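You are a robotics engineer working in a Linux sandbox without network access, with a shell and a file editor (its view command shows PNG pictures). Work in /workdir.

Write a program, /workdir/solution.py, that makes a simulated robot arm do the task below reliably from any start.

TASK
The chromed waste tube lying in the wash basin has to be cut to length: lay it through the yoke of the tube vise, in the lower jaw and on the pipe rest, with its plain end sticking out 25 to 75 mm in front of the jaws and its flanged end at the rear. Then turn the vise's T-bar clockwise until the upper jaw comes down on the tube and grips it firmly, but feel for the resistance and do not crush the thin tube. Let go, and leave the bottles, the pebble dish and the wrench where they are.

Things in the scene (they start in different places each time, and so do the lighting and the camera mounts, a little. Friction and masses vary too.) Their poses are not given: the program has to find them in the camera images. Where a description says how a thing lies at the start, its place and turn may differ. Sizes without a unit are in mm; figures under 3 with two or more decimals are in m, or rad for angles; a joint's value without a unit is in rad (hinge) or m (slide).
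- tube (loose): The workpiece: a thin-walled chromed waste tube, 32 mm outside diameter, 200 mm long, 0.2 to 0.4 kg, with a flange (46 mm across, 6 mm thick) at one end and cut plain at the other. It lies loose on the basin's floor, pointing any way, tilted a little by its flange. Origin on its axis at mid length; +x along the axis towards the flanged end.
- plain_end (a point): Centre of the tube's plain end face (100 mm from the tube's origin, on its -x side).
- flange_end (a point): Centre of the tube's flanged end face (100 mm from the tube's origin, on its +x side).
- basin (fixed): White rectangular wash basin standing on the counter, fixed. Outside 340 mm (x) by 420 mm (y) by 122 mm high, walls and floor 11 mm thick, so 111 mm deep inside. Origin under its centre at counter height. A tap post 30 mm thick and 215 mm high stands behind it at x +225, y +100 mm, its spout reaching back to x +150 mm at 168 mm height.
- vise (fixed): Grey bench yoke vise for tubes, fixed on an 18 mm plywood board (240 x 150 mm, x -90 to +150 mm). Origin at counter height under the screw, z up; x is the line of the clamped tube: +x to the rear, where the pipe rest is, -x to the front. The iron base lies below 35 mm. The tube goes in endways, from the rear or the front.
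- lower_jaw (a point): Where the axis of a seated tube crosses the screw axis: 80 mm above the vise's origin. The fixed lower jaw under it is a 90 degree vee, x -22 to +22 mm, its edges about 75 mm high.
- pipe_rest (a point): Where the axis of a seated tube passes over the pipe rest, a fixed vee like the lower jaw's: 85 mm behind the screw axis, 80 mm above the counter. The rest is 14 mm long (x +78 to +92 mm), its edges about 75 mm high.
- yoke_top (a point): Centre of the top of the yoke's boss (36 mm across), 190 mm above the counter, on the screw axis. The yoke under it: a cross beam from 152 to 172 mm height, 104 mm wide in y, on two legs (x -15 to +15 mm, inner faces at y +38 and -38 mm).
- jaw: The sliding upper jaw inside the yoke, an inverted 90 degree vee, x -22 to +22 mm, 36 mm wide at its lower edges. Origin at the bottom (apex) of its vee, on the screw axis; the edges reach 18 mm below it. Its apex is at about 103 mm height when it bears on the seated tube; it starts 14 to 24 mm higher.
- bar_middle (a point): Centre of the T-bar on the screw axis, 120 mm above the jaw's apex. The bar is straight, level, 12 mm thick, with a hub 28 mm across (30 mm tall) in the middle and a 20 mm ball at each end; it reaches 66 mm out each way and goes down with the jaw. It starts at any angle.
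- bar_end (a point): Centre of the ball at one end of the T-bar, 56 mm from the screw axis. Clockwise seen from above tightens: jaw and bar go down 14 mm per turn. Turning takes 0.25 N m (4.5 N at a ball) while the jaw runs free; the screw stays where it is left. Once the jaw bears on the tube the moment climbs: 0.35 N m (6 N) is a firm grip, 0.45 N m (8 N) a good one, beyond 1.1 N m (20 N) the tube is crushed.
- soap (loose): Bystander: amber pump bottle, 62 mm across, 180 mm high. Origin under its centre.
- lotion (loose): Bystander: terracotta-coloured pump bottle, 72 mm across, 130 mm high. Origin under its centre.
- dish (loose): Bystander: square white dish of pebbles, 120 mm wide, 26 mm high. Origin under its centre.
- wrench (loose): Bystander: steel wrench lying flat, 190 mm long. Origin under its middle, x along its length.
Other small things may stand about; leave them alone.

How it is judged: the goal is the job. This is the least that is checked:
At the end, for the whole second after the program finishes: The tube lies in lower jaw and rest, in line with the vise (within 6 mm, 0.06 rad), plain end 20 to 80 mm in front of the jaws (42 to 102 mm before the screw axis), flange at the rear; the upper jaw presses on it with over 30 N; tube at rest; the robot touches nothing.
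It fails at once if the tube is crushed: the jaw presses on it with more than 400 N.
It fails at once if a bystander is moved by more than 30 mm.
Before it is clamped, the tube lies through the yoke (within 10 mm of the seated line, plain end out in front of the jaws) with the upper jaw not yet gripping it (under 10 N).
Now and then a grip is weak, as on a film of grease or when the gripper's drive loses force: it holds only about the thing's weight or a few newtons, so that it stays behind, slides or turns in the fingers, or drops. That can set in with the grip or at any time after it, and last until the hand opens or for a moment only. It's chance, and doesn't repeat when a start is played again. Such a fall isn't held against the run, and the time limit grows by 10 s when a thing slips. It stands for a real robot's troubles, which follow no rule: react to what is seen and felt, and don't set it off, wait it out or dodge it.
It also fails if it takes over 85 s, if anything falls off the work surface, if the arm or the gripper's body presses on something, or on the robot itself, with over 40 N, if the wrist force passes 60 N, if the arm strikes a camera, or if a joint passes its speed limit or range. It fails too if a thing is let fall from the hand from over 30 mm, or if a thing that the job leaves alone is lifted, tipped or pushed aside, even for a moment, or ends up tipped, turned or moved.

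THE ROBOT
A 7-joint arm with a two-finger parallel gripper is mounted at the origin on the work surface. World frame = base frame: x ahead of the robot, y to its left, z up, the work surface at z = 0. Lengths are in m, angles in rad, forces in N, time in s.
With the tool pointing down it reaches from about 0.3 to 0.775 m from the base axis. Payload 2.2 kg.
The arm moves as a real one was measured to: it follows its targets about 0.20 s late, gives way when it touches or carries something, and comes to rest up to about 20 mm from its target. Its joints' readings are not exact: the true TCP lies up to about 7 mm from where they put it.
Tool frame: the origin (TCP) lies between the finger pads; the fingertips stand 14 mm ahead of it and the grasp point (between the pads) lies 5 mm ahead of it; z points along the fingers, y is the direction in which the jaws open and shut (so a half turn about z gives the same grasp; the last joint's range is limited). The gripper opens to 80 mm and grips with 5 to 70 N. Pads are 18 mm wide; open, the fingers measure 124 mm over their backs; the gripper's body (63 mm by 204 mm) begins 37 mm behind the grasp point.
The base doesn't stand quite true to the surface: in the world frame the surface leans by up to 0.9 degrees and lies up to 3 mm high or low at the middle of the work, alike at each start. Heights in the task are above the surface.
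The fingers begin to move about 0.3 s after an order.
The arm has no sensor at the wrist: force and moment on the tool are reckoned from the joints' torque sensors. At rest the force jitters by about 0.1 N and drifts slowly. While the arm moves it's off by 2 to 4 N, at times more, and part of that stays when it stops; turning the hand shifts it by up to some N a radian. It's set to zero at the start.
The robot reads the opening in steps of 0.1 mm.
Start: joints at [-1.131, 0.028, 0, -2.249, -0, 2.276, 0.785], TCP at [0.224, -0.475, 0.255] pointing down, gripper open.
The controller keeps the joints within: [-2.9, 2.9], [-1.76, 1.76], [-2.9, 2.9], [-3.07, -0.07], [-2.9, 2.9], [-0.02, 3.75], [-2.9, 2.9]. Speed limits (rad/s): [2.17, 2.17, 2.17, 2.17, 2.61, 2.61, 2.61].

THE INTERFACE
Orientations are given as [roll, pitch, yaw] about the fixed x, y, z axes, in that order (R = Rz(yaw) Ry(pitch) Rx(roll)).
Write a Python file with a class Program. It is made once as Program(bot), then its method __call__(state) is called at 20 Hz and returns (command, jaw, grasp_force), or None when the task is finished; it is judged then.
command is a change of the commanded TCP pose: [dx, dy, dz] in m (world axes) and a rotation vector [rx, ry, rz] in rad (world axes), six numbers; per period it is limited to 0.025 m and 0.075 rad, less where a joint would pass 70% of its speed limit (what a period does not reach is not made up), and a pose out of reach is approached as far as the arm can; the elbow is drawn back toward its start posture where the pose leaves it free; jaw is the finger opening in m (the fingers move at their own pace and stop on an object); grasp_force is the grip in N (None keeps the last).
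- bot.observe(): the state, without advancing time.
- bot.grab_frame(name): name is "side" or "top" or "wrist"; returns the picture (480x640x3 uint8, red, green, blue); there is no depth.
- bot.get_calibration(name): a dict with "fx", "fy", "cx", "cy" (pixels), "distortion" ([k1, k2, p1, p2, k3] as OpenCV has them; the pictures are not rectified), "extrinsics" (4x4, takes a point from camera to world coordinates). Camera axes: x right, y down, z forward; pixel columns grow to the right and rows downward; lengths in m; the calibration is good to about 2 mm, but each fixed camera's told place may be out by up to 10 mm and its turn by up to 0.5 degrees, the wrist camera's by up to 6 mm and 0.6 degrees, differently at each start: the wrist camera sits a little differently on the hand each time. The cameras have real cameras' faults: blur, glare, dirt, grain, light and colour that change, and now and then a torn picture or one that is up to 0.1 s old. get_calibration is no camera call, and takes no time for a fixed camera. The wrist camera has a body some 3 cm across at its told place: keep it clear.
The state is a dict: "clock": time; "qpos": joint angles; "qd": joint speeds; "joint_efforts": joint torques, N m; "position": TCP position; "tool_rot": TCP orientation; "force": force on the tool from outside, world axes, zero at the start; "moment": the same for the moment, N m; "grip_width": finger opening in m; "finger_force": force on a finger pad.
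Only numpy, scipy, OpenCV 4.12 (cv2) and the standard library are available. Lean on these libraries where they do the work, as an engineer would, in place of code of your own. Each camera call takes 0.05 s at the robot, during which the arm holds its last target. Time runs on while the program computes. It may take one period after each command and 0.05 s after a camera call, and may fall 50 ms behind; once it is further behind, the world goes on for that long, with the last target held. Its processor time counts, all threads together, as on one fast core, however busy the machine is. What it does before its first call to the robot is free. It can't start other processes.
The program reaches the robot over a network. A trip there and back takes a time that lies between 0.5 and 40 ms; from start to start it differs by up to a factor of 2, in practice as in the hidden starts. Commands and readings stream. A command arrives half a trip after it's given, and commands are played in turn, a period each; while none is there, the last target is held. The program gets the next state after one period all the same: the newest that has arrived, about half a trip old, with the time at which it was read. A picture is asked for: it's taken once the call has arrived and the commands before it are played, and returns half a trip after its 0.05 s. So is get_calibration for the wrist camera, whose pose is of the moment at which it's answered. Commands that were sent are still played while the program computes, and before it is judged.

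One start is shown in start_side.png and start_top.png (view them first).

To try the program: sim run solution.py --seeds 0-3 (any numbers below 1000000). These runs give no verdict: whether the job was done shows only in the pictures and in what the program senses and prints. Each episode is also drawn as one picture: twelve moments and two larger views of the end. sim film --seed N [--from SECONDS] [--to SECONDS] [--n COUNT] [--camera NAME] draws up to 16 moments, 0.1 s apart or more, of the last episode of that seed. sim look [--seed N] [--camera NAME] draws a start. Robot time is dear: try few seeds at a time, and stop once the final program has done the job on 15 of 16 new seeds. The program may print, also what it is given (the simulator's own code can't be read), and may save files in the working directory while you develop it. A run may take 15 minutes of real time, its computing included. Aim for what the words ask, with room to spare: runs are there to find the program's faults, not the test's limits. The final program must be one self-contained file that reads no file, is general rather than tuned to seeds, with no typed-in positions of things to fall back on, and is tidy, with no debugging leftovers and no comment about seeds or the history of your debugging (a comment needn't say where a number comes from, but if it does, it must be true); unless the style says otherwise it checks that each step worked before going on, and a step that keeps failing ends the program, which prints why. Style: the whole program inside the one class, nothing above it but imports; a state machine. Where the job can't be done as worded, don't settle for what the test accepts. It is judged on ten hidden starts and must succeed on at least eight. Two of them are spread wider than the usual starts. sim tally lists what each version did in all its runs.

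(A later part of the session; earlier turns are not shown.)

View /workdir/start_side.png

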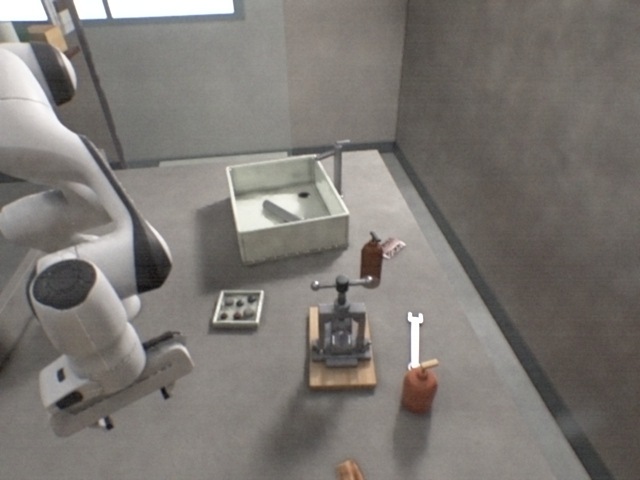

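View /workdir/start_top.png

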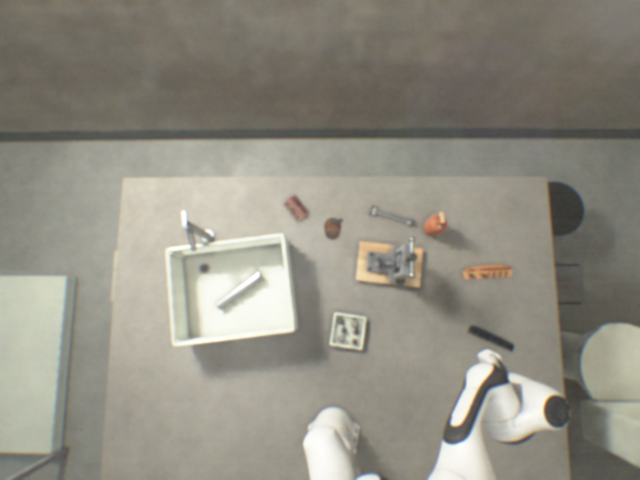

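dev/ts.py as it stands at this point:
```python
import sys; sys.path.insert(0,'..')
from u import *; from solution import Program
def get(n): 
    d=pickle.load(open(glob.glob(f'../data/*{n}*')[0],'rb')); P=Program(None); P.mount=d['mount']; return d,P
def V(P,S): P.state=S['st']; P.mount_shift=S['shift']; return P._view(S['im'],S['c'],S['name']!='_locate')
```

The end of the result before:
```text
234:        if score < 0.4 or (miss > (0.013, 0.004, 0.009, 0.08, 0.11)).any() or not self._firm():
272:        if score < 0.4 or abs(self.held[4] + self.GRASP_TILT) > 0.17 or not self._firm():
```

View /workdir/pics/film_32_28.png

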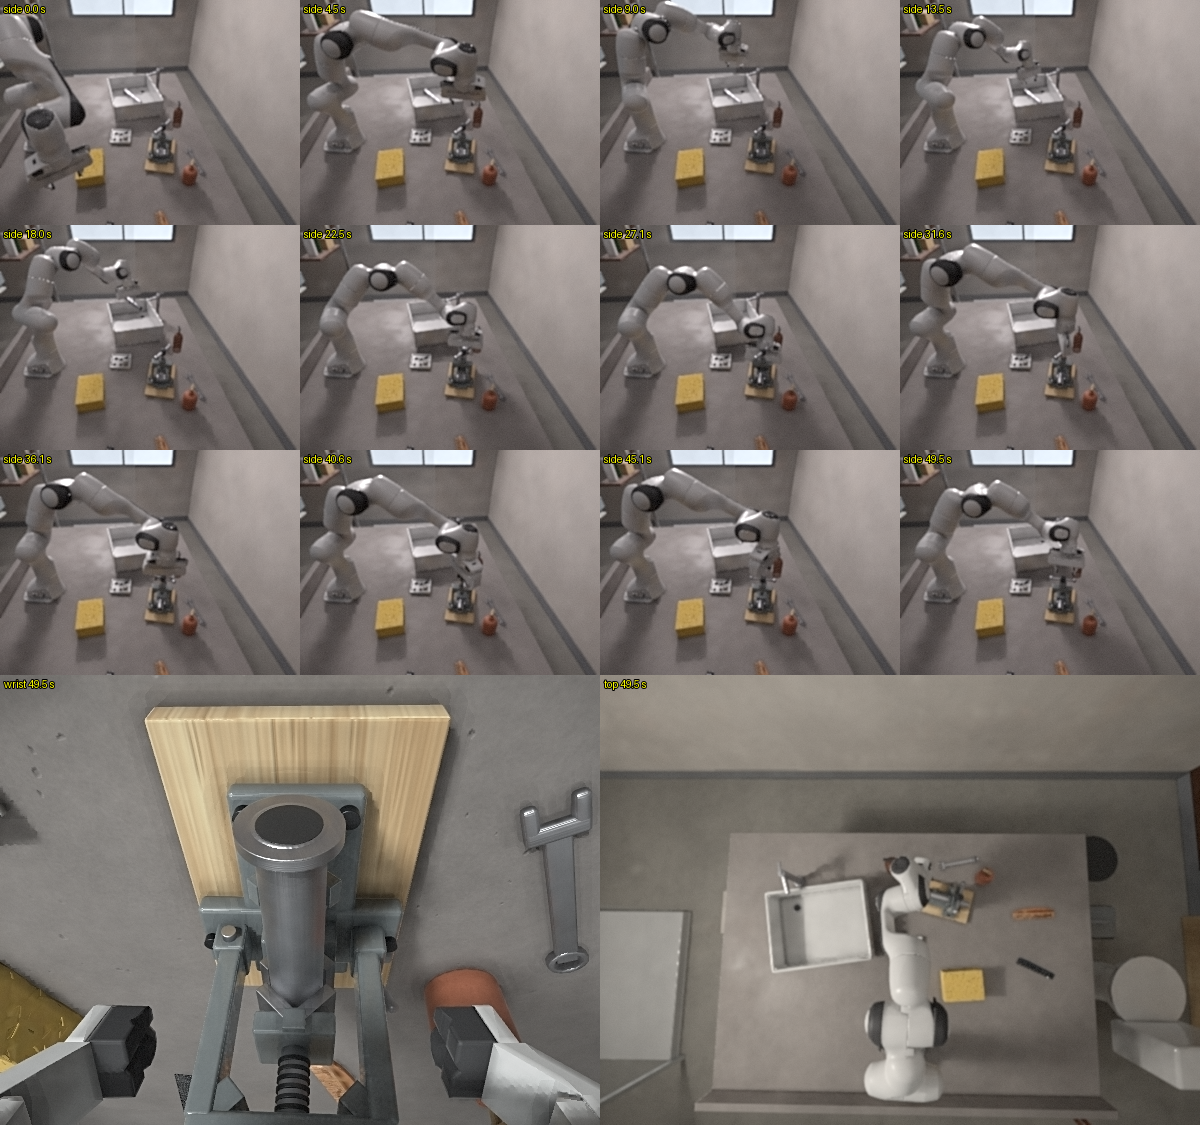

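```bash
cd /workdir/dev; cat > tc.py <<'X'
from ts import *
low,high=np.array([.2,-.75]),np.array([.9,.75])
for f in sorted(glob.glob('../data/s_*'))[-16:]:
    d,P=get(f[-11:]); P.bottles=P._find_bottles(V(P,d['shots'][0]),low,high,.005); P.mount_shift=d['shots'][-1]['shift']
    hp=P._hand_points(); h=P._nominal_hold(); tp=np.array([(h[:3]+a*P._axis(h)+(0,b,c))*(1,-1,-1) for a in np.linspace(-.1,.1,9) for b,c in((.023,0),(-.023,0),(0,-.023))])
    best={}
    for l in d['log']:
        r,p,y=l['tool_rot']; T=P._frame(*l['position'],y,p,r)
        pts=P._apply(T,np.r_[hp,tp] if l['stage'] in('_carry','_lift','_insert') else hp)
        dd=np.hypot(P.bottles(pts)[0],np.maximum(pts[:,2]-.18,0)).min() if np.ndim(P.bottles(pts))>1 else np.hypot(P.bottles(pts),np.maximum(pts[:,2]-.18,0)).min()
        best[l['stage']]=min(best.get(l['stage'],9),dd)
    print(f[-11:-4],[(k,round(v*1e3)) for k,v in sorted(best.items(),key=lambda e:e[1])[:3]])
X
python3 tc.py
```

```text
632.512 [('_stroke', 62), ('_wind_back', 64), ('_release', 72)]
698.605 [('_insert', 18), ('_carry', 26), ('_stroke', 57)]
771.229 [('_insert', 14), ('_stroke', 24), ('_wind_back', 31)]
008.626 [('_release', 66), ('_insert', 68), ('_stroke', 76)]
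014.490 [('_insert', 52), ('_stroke', 54), ('_wind_back', 62)]
021.858 [('_release', 66), ('_insert', 68), ('_stroke', 87)]
021.884 [('_find_tube', 131), ('_measure_seat', 132), ('_insert', 142)]
024.512 [('_release', 66), ('_insert', 68), ('_stroke', 87)]
221.961 [('_nudge', 45), ('_insert', 49), ('_carry', 58)]
247.882 [('_put_down', 55), ('_insert', 62), ('_stroke', 73)]
267.727 [('_release', 78), ('_insert', 80), ('_stroke', 86)]
278.597 [('_release', 78), ('_insert', 80), ('_stroke', 80)]
534.422 [('_insert', 51), ('_stroke', 53), ('_carry', 58)]
540.176 [('_insert', 26), ('_carry', 37), ('_inspect', 49)]
548.085 [('_insert', 15), ('_stroke', 29), ('_wind_back', 32)]
569.233 [('_insert', 41), ('_stroke', 51), ('_wind_back', 59)]
```

```bash
cd /workdir; (cat solution.py dev/hook.txt; tail -4 dev/fe.py) > dev/fe2.py; sim run dev/fe2.py --seeds 17
```

```text
seed 17: ran (79.64 s, 3.06 s of it while the program computed)
  peaks (forces smoothed over 0.04 s; joint_speed as a share of its limit): {'wrist_N': 11.95, 'joint_speed': 0.56}
  printed:
      vise [ 0.5821 -0.2877 -0.0045  1.4685] [ 0.5816 -0.2871  0.2401  1.0867] 0.77
      tube [ 0.5153  0.2845  0.0341  0.6788 -0.0368] 0.58
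      tube [ 0.5134  0.286   0.0326  0.6861 -0.0414] 0.79
    18.6 s: the tube needs a better grasp; trying again
      tube [ 0.5041  0.2993  0.0342  1.4699 -0.0374] 0.72
      held [  2.2   0.1   1.3  -8.2 -34.5] 0.79
      INJECT low force
      held [  12.3   -0.3   -5.7   13.6 -143.4] 0.6
    29.9 s: the tube has slipped in the fingers; trying again
    34.7 s: the tube needs a better grasp; trying again
      tube [ 0.5036  0.2977  0.0342  1.4642 -0.0404] 0.79
      held [ -0.4   0.1   1.8  -8.8 -28.6] 0.8
      held [   3.2    0.    -3.3   -3.  -139.2] 0.78
      lie 0.72 True True 46.9 [131.0693   0.353   83.5094]
      bar: left -0.17 rad, moment 0.50 ff 6.5
    78.3 s: done: clamped with 0.50 N m, no time for a last look
      insert dF 2.6
      peak ff 8.5 free 3.5
    locate@0.0 find_vise@1.4 measure_seat@4.0 find_tube@6.8 grasp@9.6 put_down@15.3 grasp@18.6 lift@23.4 carry@25.1 insert@27.6 put_down@29.9 grasp@34.7 lift@39.4 carry@41.1 insert@43.6 release@49.9 inspect@51.9 reach_bar@52.5 straddle@55.4 stroke@55.9 wind_back@58.0 straddle@60.7 stroke@61.2 wind_back@64.0 straddle@66.6 stroke@67.1 wind_back@69.9 straddle@72.6 stroke@73.1 check@78.3
    /workdir/data/s_1799216699.520.pkl
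seed 17 drawn, picture: /workdir/pics/film_33_17.png
1 run
```

```bash
cd /workdir/dev; python3 - <<'X'
from ts import *
d,P=get('699.520')
print([(round(l['clock'],1),round(l['finger_force']),round(l['grip_width']*1e3,1)) for l in d['log'] if 40.5<l['clock']<44][::2])
d,P=get('569.233')
print([(round(l['clock'],1),round(l['finger_force']),round(l['grip_width']*1e3,1)) for l in d['log'] if 26<l['clock']<32][::2])
X
cd ..; md5sum solution.py; sim run solution.py --seeds 100-103
```

```text
[(40.5, 60, 31.0), (40.6, 60, 31.0), (40.7, 60, 31.0), (40.8, 60, 31.0), (40.9, 60, 31.0), (41.0, 60, 31.0), (41.1, 60, 31.0), (41.6, 60, 31.1), (41.7, 60, 31.1), (41.8, 60, 31.1), (41.9, 60, 31.1), (42.0, 60, 31.1), (42.1, 60, 31.1), (42.2, 60, 31.1), (42.3, 60, 31.1), (42.4, 60, 31.1), (42.5, 60, 31.1), (42.6, 60, 31.1), (42.7, 60, 31.1), (42.8, 60, 31.1), (42.9, 60, 31.1), (43.0, 60, 31.1), (43.1, 60, 31.1), (43.2, 60, 31.1), (43.3, 60, 31.1), (43.4, 60, 31.1), (43.5, 60, 31.1), (43.6, 60, 31.1), (43.7, 60, 31.1), (43.8, 60, 31.1), (43.9, 60, 31.1)]
[(26.0, 0, 80.0), (26.1, 0, 75.2), (26.2, 0, 66.0), (26.3, 0, 56.0), (26.4, 0, 46.0), (26.5, 0, 36.0), (26.6, 60, 31.1), (26.7, 60, 31.1), (26.8, 60, 31.1), (26.9, 60, 31.1), (27.0, 60, 31.1), (27.1, 60, 31.1), (27.2, 60, 31.1), (27.3, 60, 31.1), (27.4, 60, 31.1), (27.5, 60, 31.1), (27.6, 60, 31.1), (27.7, 60, 31.1), (27.8, 60, 31.1), (27.9, 60, 31.1), (28.0, 60, 31.1), (28.1, 60, 31.1), (28.2, 60, 31.1), (28.3, 60, 31.1), (28.4, 60, 31.1), (28.9, 60, 31.1), (29.0, 60, 31.1), (29.1, 60, 31.1), (29.2, 60, 31.1), (29.3, 60, 31.1), (29.4, 60, 31.1), (29.5, 60, 31.1), (29.6, 60, 31.1), (29.7, 60, 31.1), (29.8, 60, 31.1), (29.9, 60, 31.1), (30.0, 60, 31.1), (30.1, 60, 31.1), (30.2, 60, 31.1), (30.3, 60, 31.1), (30.4, 60, 31.1), (30.5, 60, 31.1), (30.6, 60, 31.1), (30.7, 60, 31.1), (30.8, 60, 31.1), (30.9, 60, 31.1), (31.0, 0, 32.4), (31.1, 0, 40.4), (31.2, 0, 50.0), (31.3, 0, 60.1), (31.4, 0, 70.0), (31.5, 0, 78.3), (31.6, 0, 79.8), (31.7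, 0, 80.0), (31.8, 0, 80.0), (31.9, 0, 80.0)]
d7b1bc31de720969367e8c2439da5056  solution.py
seed 100: ran (54.36 s, 2.37 s of it while the program computed)
  peaks (forces smoothed over 0.04 s; joint_speed as a share of its limit): {'wrist_N': 11.18, 'joint_speed': 0.56}
  printed:
    52.7 s: done: clamped with 0.54 N m, the plain end 46 mm in front of the jaws
seed 101: ran (61.39 s, 2.65 s of it while the program computed)
  peaks (forces smoothed over 0.04 s; joint_speed as a share of its limit): {'wrist_N': 11.1, 'joint_speed': 0.55}
  printed:
    18.9 s: the tube needs a better grasp; trying again
    59.8 s: done: clamped with 0.52 N m, the plain end 47 mm in front of the jaws
seed 102: ran (61.28 s, 2.6 s of it while the program computed)
  peaks (forces smoothed over 0.04 s; joint_speed as a share of its limit): {'wrist_N': 11.27, 'joint_speed': 0.57}
  printed:
    20.3 s: the tube needs a better grasp; trying again
    59.7 s: done: clamped with 0.51 N m, the plain end 48 mm in front of the jaws
seed 103: ran (51.92 s, 2.36 s of it while the program computed)
  peaks (forces smoothed over 0.04 s; joint_speed as a share of its limit): {'wrist_N': 12.53, 'joint_speed': 0.62}
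  printed:
    50.3 s: done: clamped with 0.53 N m, the plain end 47 mm in front of the jaws
seed 100 drawn, picture: /workdir/pics/film_37_100.png
seed 101 drawn, picture: /workdir/pics/film_37_101.png
seed 102 drawn, picture: /workdir/pics/film_37_102.png
seed 103 drawn, picture: /workdir/pics/film_37_103.png
4 run
```

```bash
cd /workdir; sim run solution.py --seeds 104-107
```

View /workdir/pics/film_37_101.png

```text
seed 104: ran (52.43 s, 2.38 s of it while the program computed)
  peaks (forces smoothed over 0.04 s; joint_speed as a share of its limit): {'wrist_N': 11.03, 'joint_speed': 0.56}
  printed:
    50.8 s: done: clamped with 0.51 N m, the plain end 51 mm in front of the jaws
seed 105: ran (57.88 s, 2.42 s of it while the program computed)
  peaks (forces smoothed over 0.04 s; joint_speed as a share of its limit): {'wrist_N': 10.34, 'joint_speed': 0.55}
  printed:
    56.3 s: done: clamped with 0.52 N m, the plain end 47 mm in front of the jaws
seed 106: ran (59.12 s, 2.52 s of it while the program computed)
  peaks (forces smoothed over 0.04 s; joint_speed as a share of its limit): {'wrist_N': 11.72, 'joint_speed': 0.57}
  printed:
    21.5 s: the tube needs a better grasp; trying again
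    57.5 s: done: clamped with 0.52 N m, the plain end 47 mm in front of the jaws
seed 107: ran (61.93 s, 2.4 s of it while the program computed)
  peaks (forces smoothed over 0.04 s; joint_speed as a share of its limit): {'wrist_N': 11.05, 'joint_speed': 0.56}
  printed:
    60.3 s: done: clamped with 0.52 N m, the plain end 46 mm in front of the jaws
seed 104 drawn, picture: /workdir/pics/film_41_104.png
seed 105 drawn, picture: /workdir/pics/film_41_105.png
seed 106 drawn, picture: /workdir/pics/film_41_106.png
seed 107 drawn, picture: /workdir/pics/film_41_107.png
4 run
```

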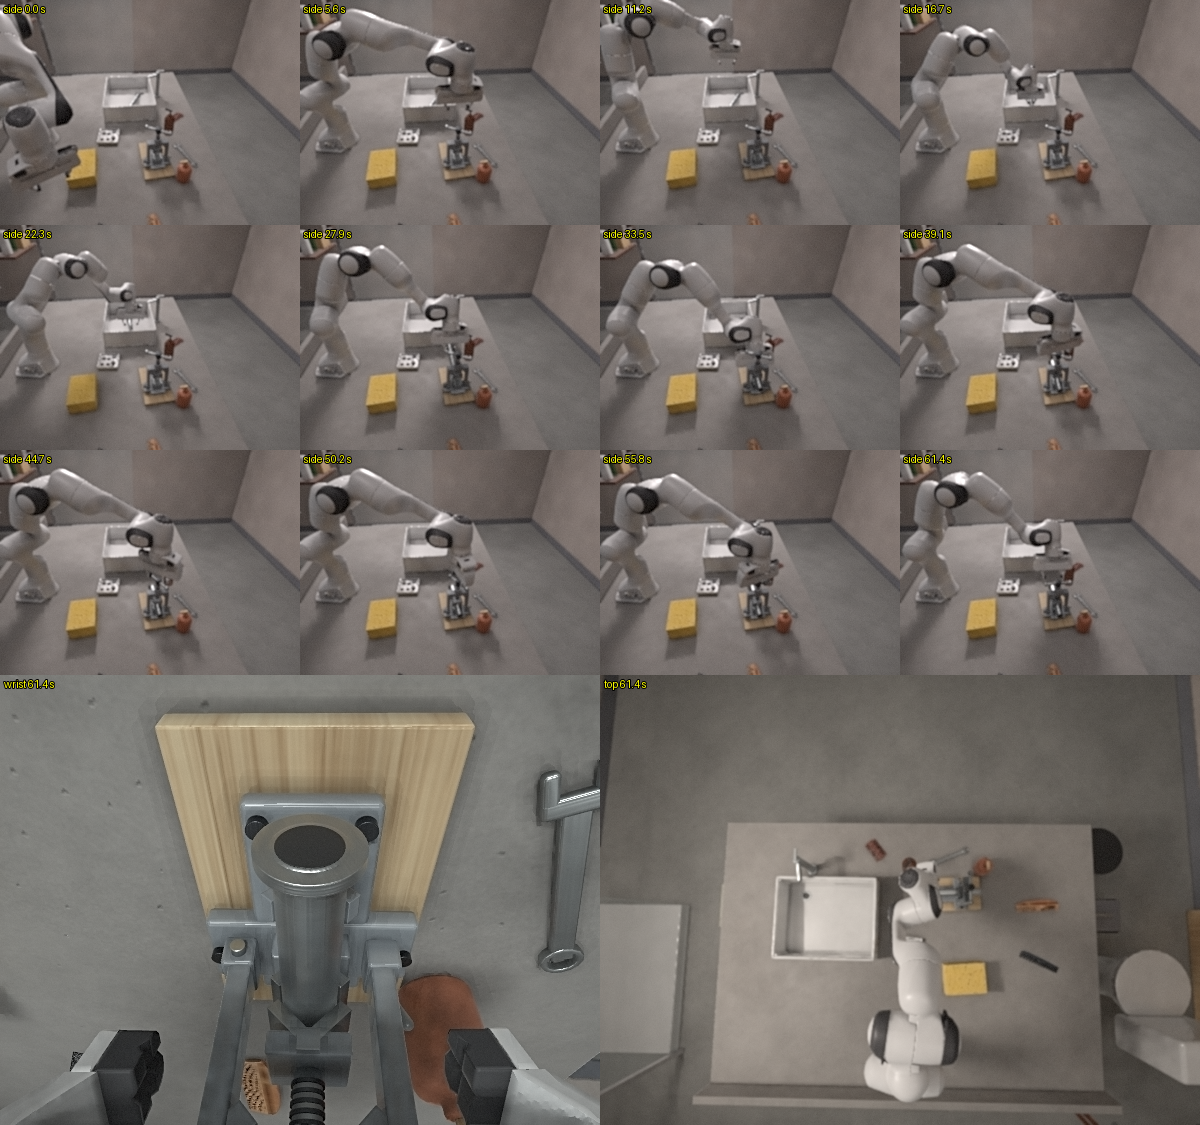

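```bash
cd /workdir; sim run solution.py --seeds 108-111
```

```text
seed 108: ran (52.43 s, 2.32 s of it while the program computed)
  peaks (forces smoothed over 0.04 s; joint_speed as a share of its limit): {'wrist_N': 12.72, 'joint_speed': 0.58}
  printed:
    50.8 s: done: clamped with 0.54 N m, the plain end 47 mm in front of the jaws
seed 109: ran (53.28 s, 2.38 s of it while the program computed)
  peaks (forces smoothed over 0.04 s; joint_speed as a share of its limit): {'wrist_N': 11.22, 'joint_speed': 0.56}
  printed:
    51.7 s: done: clamped with 0.53 N m, the plain end 48 mm in front of the jaws
seed 110: ran (61.71 s, 2.48 s of it while the program computed)
  peaks (forces smoothed over 0.04 s; joint_speed as a share of its limit): {'wrist_N': 11.31, 'joint_speed': 0.57}
  printed:
    60.1 s: done: clamped with 0.51 N m, the plain end 45 mm in front of the jaws
seed 111: ran (57.33 s, 2.44 s of it while the program computed)
  peaks (forces smoothed over 0.04 s; joint_speed as a share of its limit): {'wrist_N': 11.3, 'joint_speed': 0.57}
  printed:
    55.7 s: done: clamped with 0.50 N m, the plain end 45 mm in front of the jaws
seed 108 drawn, picture: /workdir/pics/film_45_108.png
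seed 109 drawn, picture: /workdir/pics/film_45_109.png
seed 110 drawn, picture: /workdir/pics/film_45_110.png
seed 111 drawn, picture: /workdir/pics/film_45_111.png
4 run
```

```bash
cd /workdir; sim run solution.py --seeds 112-115; md5sum solution.py; sim tally | tail -30
python3 - <<'X'
import cv2,glob,numpy as np
E=[];B=[]
for s in range(100,116):
    im=cv2.imread(sorted(glob.glob(f'/workdir/pics/film_*_{s}.png'))[-1])
    e=im[675:1125,130:480].copy(); cv2.putText(e,str(s),(5,440),0,.8,(0,255,255),2); E.append(cv2.resize(e,None,fx=.7,fy=.7,interpolation=cv2.INTER_AREA))
    a,b=im[60:225,60:240],im[510:675,960:1140]; p=cv2.resize(np.hstack([a,b]),None,fx=1.3,fy=1.3,interpolation=cv2.INTER_CUBIC); cv2.putText(p,str(s),(5,205),0,.6,(0,255,255),2); B.append(p)
cv2.imwrite('m.png',np.vstack([np.hstack(E[i:i+8]) for i in (0,8)]))
cv2.imwrite('m2.png',np.vstack([np.hstack(B[i:i+4]) for i in range(0,16,4)]))
X
```

View /workdir/m.png

View /workdir/m2.png

```text
seed 112: ran (60.28 s, 2.67 s of it while the program computed)
  peaks (forces smoothed over 0.04 s; joint_speed as a share of its limit): {'wrist_N': 19.66, 'joint_speed': 0.59}
  printed:
    18.3 s: the tube needs a better grasp; trying again
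    34.1 s: the tube is not far enough in; trying again
    58.7 s: done: clamped with 0.52 N m, the plain end 44 mm in front of the jaws
seed 113: ran (63.99 s, 2.68 s of it while the program computed)
  peaks (forces smoothed over 0.04 s; joint_speed as a share of its limit): {'wrist_N': 13.01, 'joint_speed': 0.63}
  printed:
    17.6 s: the tube has slipped in the fingers; trying again
    21.3 s: the tube needs a better grasp; trying again
    62.4 s: done: clamped with 0.52 N m, the plain end 49 mm in front of the jaws
seed 114: ran (61.42 s, 3.08 s of it while the program computed)
  peaks (forces smoothed over 0.04 s; joint_speed as a share of its limit): {'wrist_N': 12.25, 'joint_speed': 0.57}
  printed:
    9.3 s: the tube is not to be seen; trying again
    21.0 s: the tube needs a better grasp; trying again
    59.8 s: done: clamped with 0.51 N m, the plain end 46 mm in front of the jaws
seed 115: ran (64.78 s, 2.59 s of it while the program computed)
  peaks (forces smoothed over 0.04 s; joint_speed as a share of its limit): {'wrist_N': 11.07, 'joint_speed': 0.57}
  printed:
    19.7 s: the tube needs a better grasp; trying again
    63.2 s: done: clamped with 0.53 N m, the plain end 46 mm in front of the jaws
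seed 112 drawn, picture: /workdir/pics/film_49_112.png
seed 113 drawn, picture: /workdir/pics/film_49_113.png
seed 114 drawn, picture: /workdir/pics/film_49_114.png
seed 115 drawn, picture: /workdir/pics/film_49_115.png
4 run
d7b1bc31de720969367e8c2439da5056  solution.py
versions 1-6: 13 runs
version 7, dev/run.py: 2 runs, on seeds 6-7; peak wrist force 11 N, highest fall 0 mm, largest shift of a thing to be left alone 0 mm
version 8, dev/run.py: 6 runs, on seeds 8-11,23,41; peak wrist force 14 N, highest fall 0 mm, largest shift of a thing to be left alone 0 mm
version 9, dev/fa.py: 1 runs, on seeds 12; peak wrist force 9 N, highest fall 92 mm, largest shift of a thing to be left alone 0 mm
version 10, dev/fb.py: 1 runs, on seeds 13; peak wrist force 11 N, highest fall 101 mm, largest shift of a thing to be left alone 0 mm
version 11, dev/fc.py: 1 runs, on seeds 14; peak wrist force 6 N, highest fall 19 mm, largest shift of a thing to be left alone 0 mm
version 12, dev/fd.py: 1 runs, on seeds 15; peak wrist force 13 N, highest fall 6 mm, largest shift of a thing to be left alone 0 mm
version 13, dev/fd.py: 1 runs, on seeds 16; peak wrist force 14 N, highest fall 4 mm, largest shift of a thing to be left alone 0 mm
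version 14, dev/fe.py: 1 runs, on seeds 17; peak wrist force 12 N, highest fall 1 mm, largest shift of a thing to be left alone 0 mm
version 15, dev/fc.py: 1 runs, on seeds 14; peak wrist force 14 N, highest fall 19 mm, largest shift of a thing to be left alone 0 mm
version 16, dev/run.py: 4 runs, on seeds 9,28,37,41; peak wrist force 13 N, highest fall 2 mm, largest shift of a thing to be left alone 0 mm
version 17, dev/fe2.py: 1 runs, on seeds 17; peak wrist force 12 N, highest fall 0 mm, largest shift of a thing to be left alone 0 mm
version 18, solution.py as it stands: 16 runs, on seeds 100-115; peak wrist force 20 N, highest fall 1 mm, largest shift of a thing to be left alone 0 mm
```

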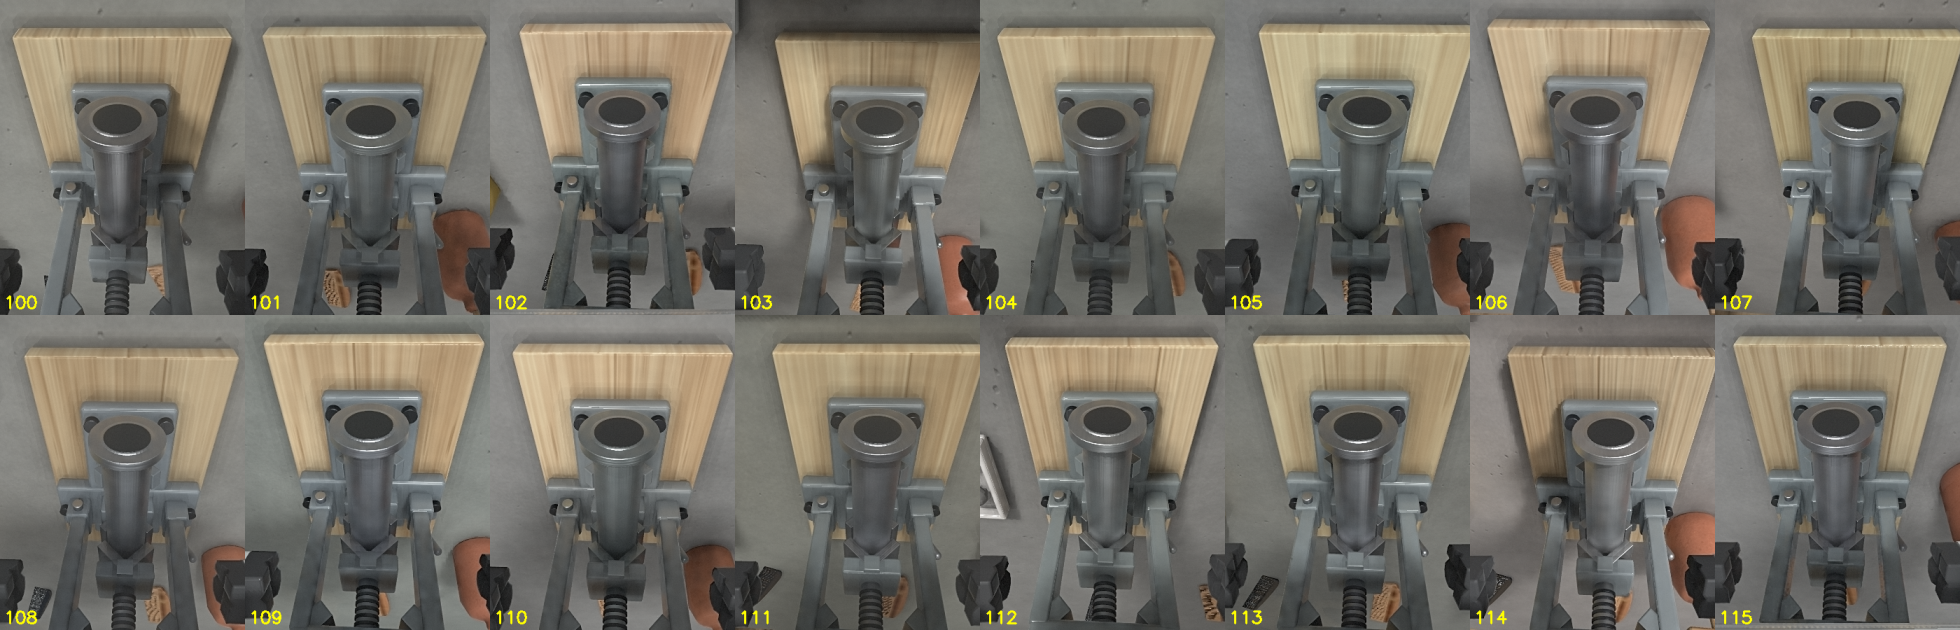

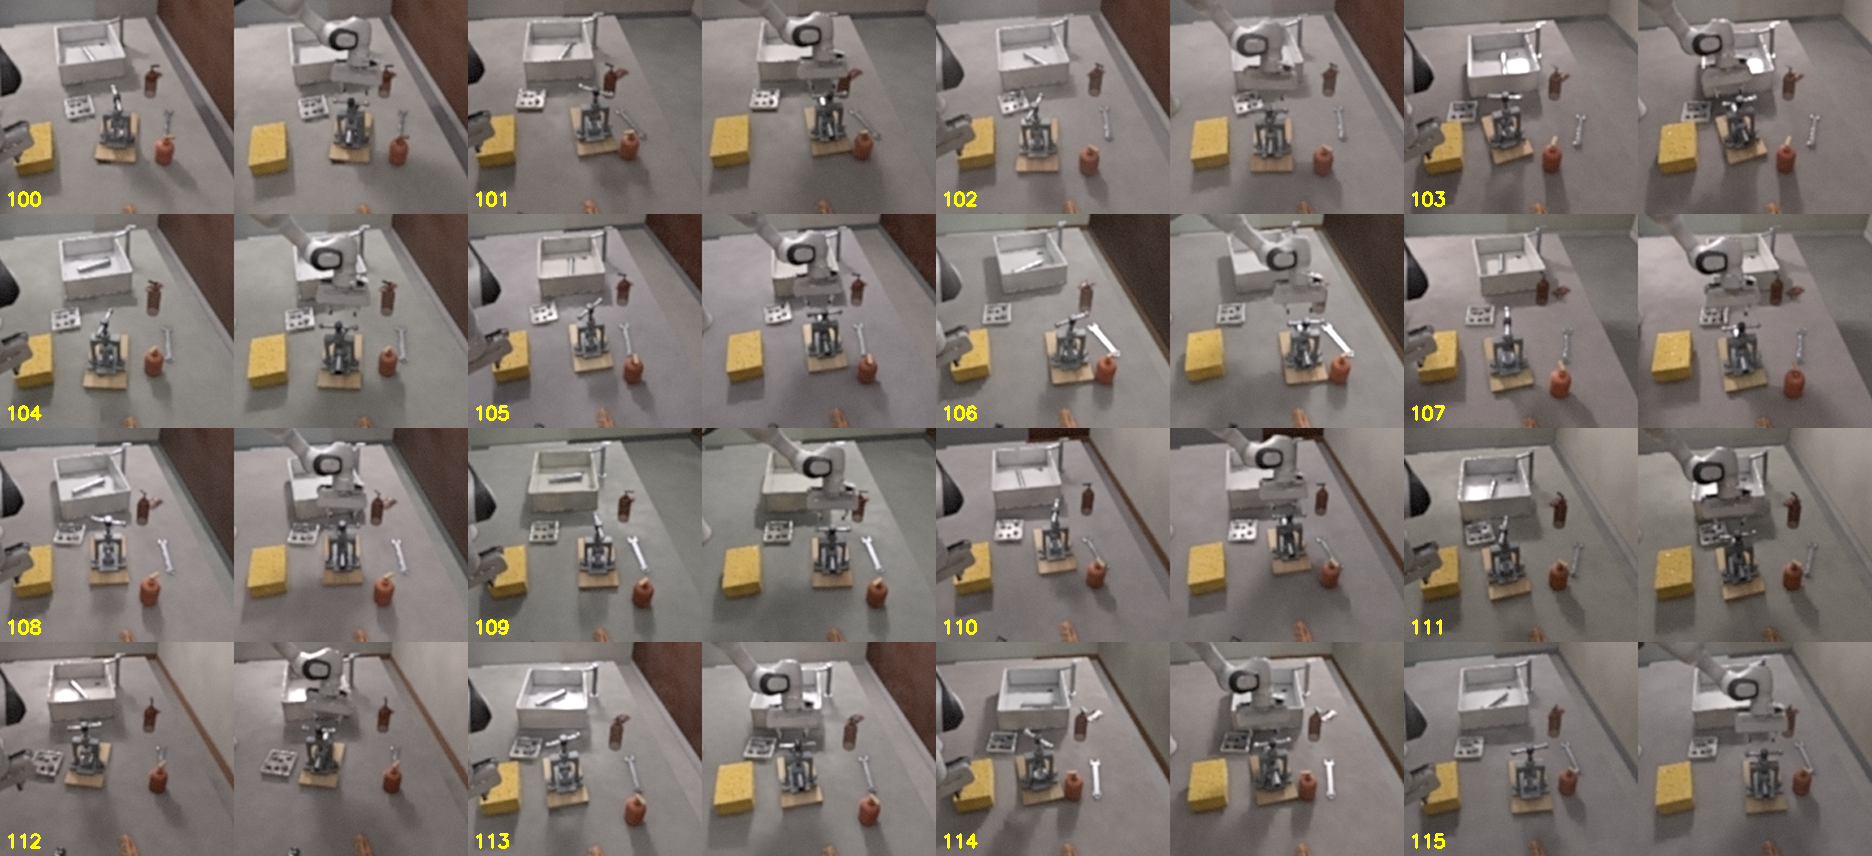

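```bash
cd /workdir; sim film --seed 112 --from 26 --to 38 --n 16 --camera wrist; head -30 solution.py; grep -n "#" solution.py | grep -v -- "-----"
```

```text
picture: /workdir/pics/part_1_112.png
from collections import Counter, deque
from itertools import product
from types import SimpleNamespace

import cv2
import numpy as np
from scipy.ndimage import uniform_filter1d
from scipy.optimize import least_squares
from scipy.spatial.transform import Rotation


class Program:
    """Takes the waste tube from the basin, lays it through the yoke vise and clamps it.

    A state machine: each state is a generator that yields once per control period and
    returns the next state, or None to end the program.

        locate > find_vise > measure_seat > find_tube > grasp > lift > carry > insert
               > release > inspect > reach_bar > straddle > stroke (> wind_back > straddle ...) > check

    put_down, nudge and find_bar are the ways back from an awkward lie, a slip or a lost T-bar.

    A hand pose is (x, y, z, yaw, tilt); a positive tilt leans the hand toward its camera.
    A tube pose is (x, y, z, yaw, pitch); a negative pitch has the flange high.
    """

    PERIOD = 0.05
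    LAG = 5                   # periods by which the arm follows its goal
    SAG = 0.007               # of the arm under the tube's weight
    LAST_LOOK_BY = 78.0       # s; later there is no time for it
28:    LAG = 5                   # periods by which the arm follows its goal
29:    SAG = 0.007               # of the arm under the tube's weight
30:    LAST_LOOK_BY = 78.0       # s; later there is no time for it
34:    LYING_PITCH = -0.036      # of a tube that rests on its flange and its plain end
36:    SEAT_HEIGHT = 0.080       # of a seated tube's axis
37:    JAW_END = 0.022           # from the screw axis to either end of the jaws
38:    JAW_SHUT = 0.103          # height of the upper jaw's apex on a seated tube
42:    GRASP_TILT = 0.42         # the hand leans toward the flange, which keeps the wrist off the T-bar
43:    GRASP_OFFSET = 0.024      # from the tube's middle toward the flange
44:    GRASP_DEPTH = 0.003       # of the tube's axis beyond the TCP
45:    CARRY_HEIGHT = 0.21       # above basin and bottles
46:    ENTRY_PITCH = -0.14       # raises the hand over what stands behind the vise
50:    STRADDLE = 0.068          # finger opening for turning the T-bar
51:    PUSH_ANGLE = 0.43         # between the bar and the line through the fingers that push it
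290:            # The fingers clear the pipe rest while the rear is raised, and come down in front of it.
346:    # The open fingers stand on either side of the hub and push both arms of the T-bar as the wrist
347:    # turns. That is a couple, so the soft arm stays on the screw's axis.
487:        # Most of the vise's apparent roll is the hand's own, which shifts the picture as the hand comes down.
767:            # The board's grain would pass for the streaks on the chrome.
770:            # Let fall behind the vise, the tube comes to lean in the pipe rest with its flange on the counter.
836:        # A tube whose middle is behind the pipe rest tips over it until its plain end meets the upper jaw.
855:    # A model is an array [..., n, 2, 3] of short straight pieces of edge; lines are given in mm.
```

View /workdir/pics/part_1_112.png

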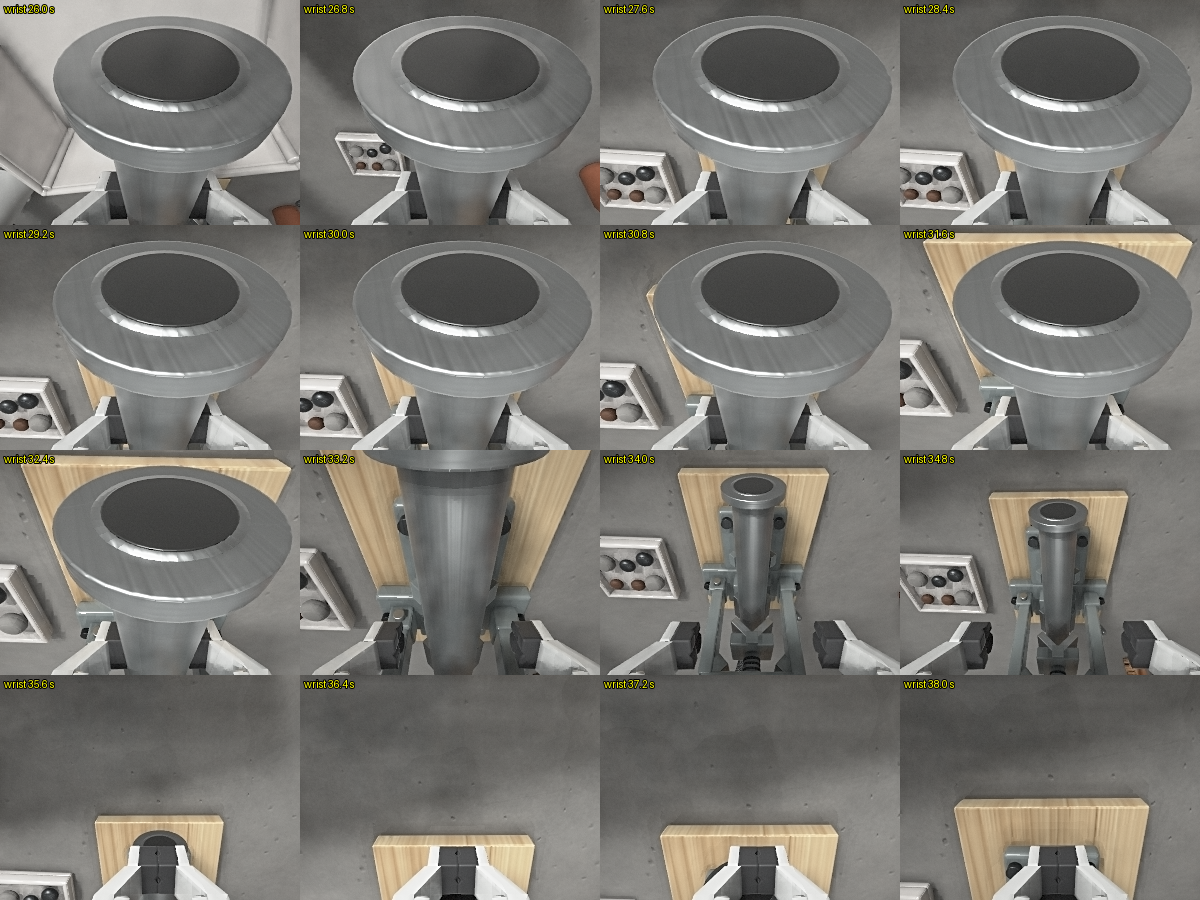

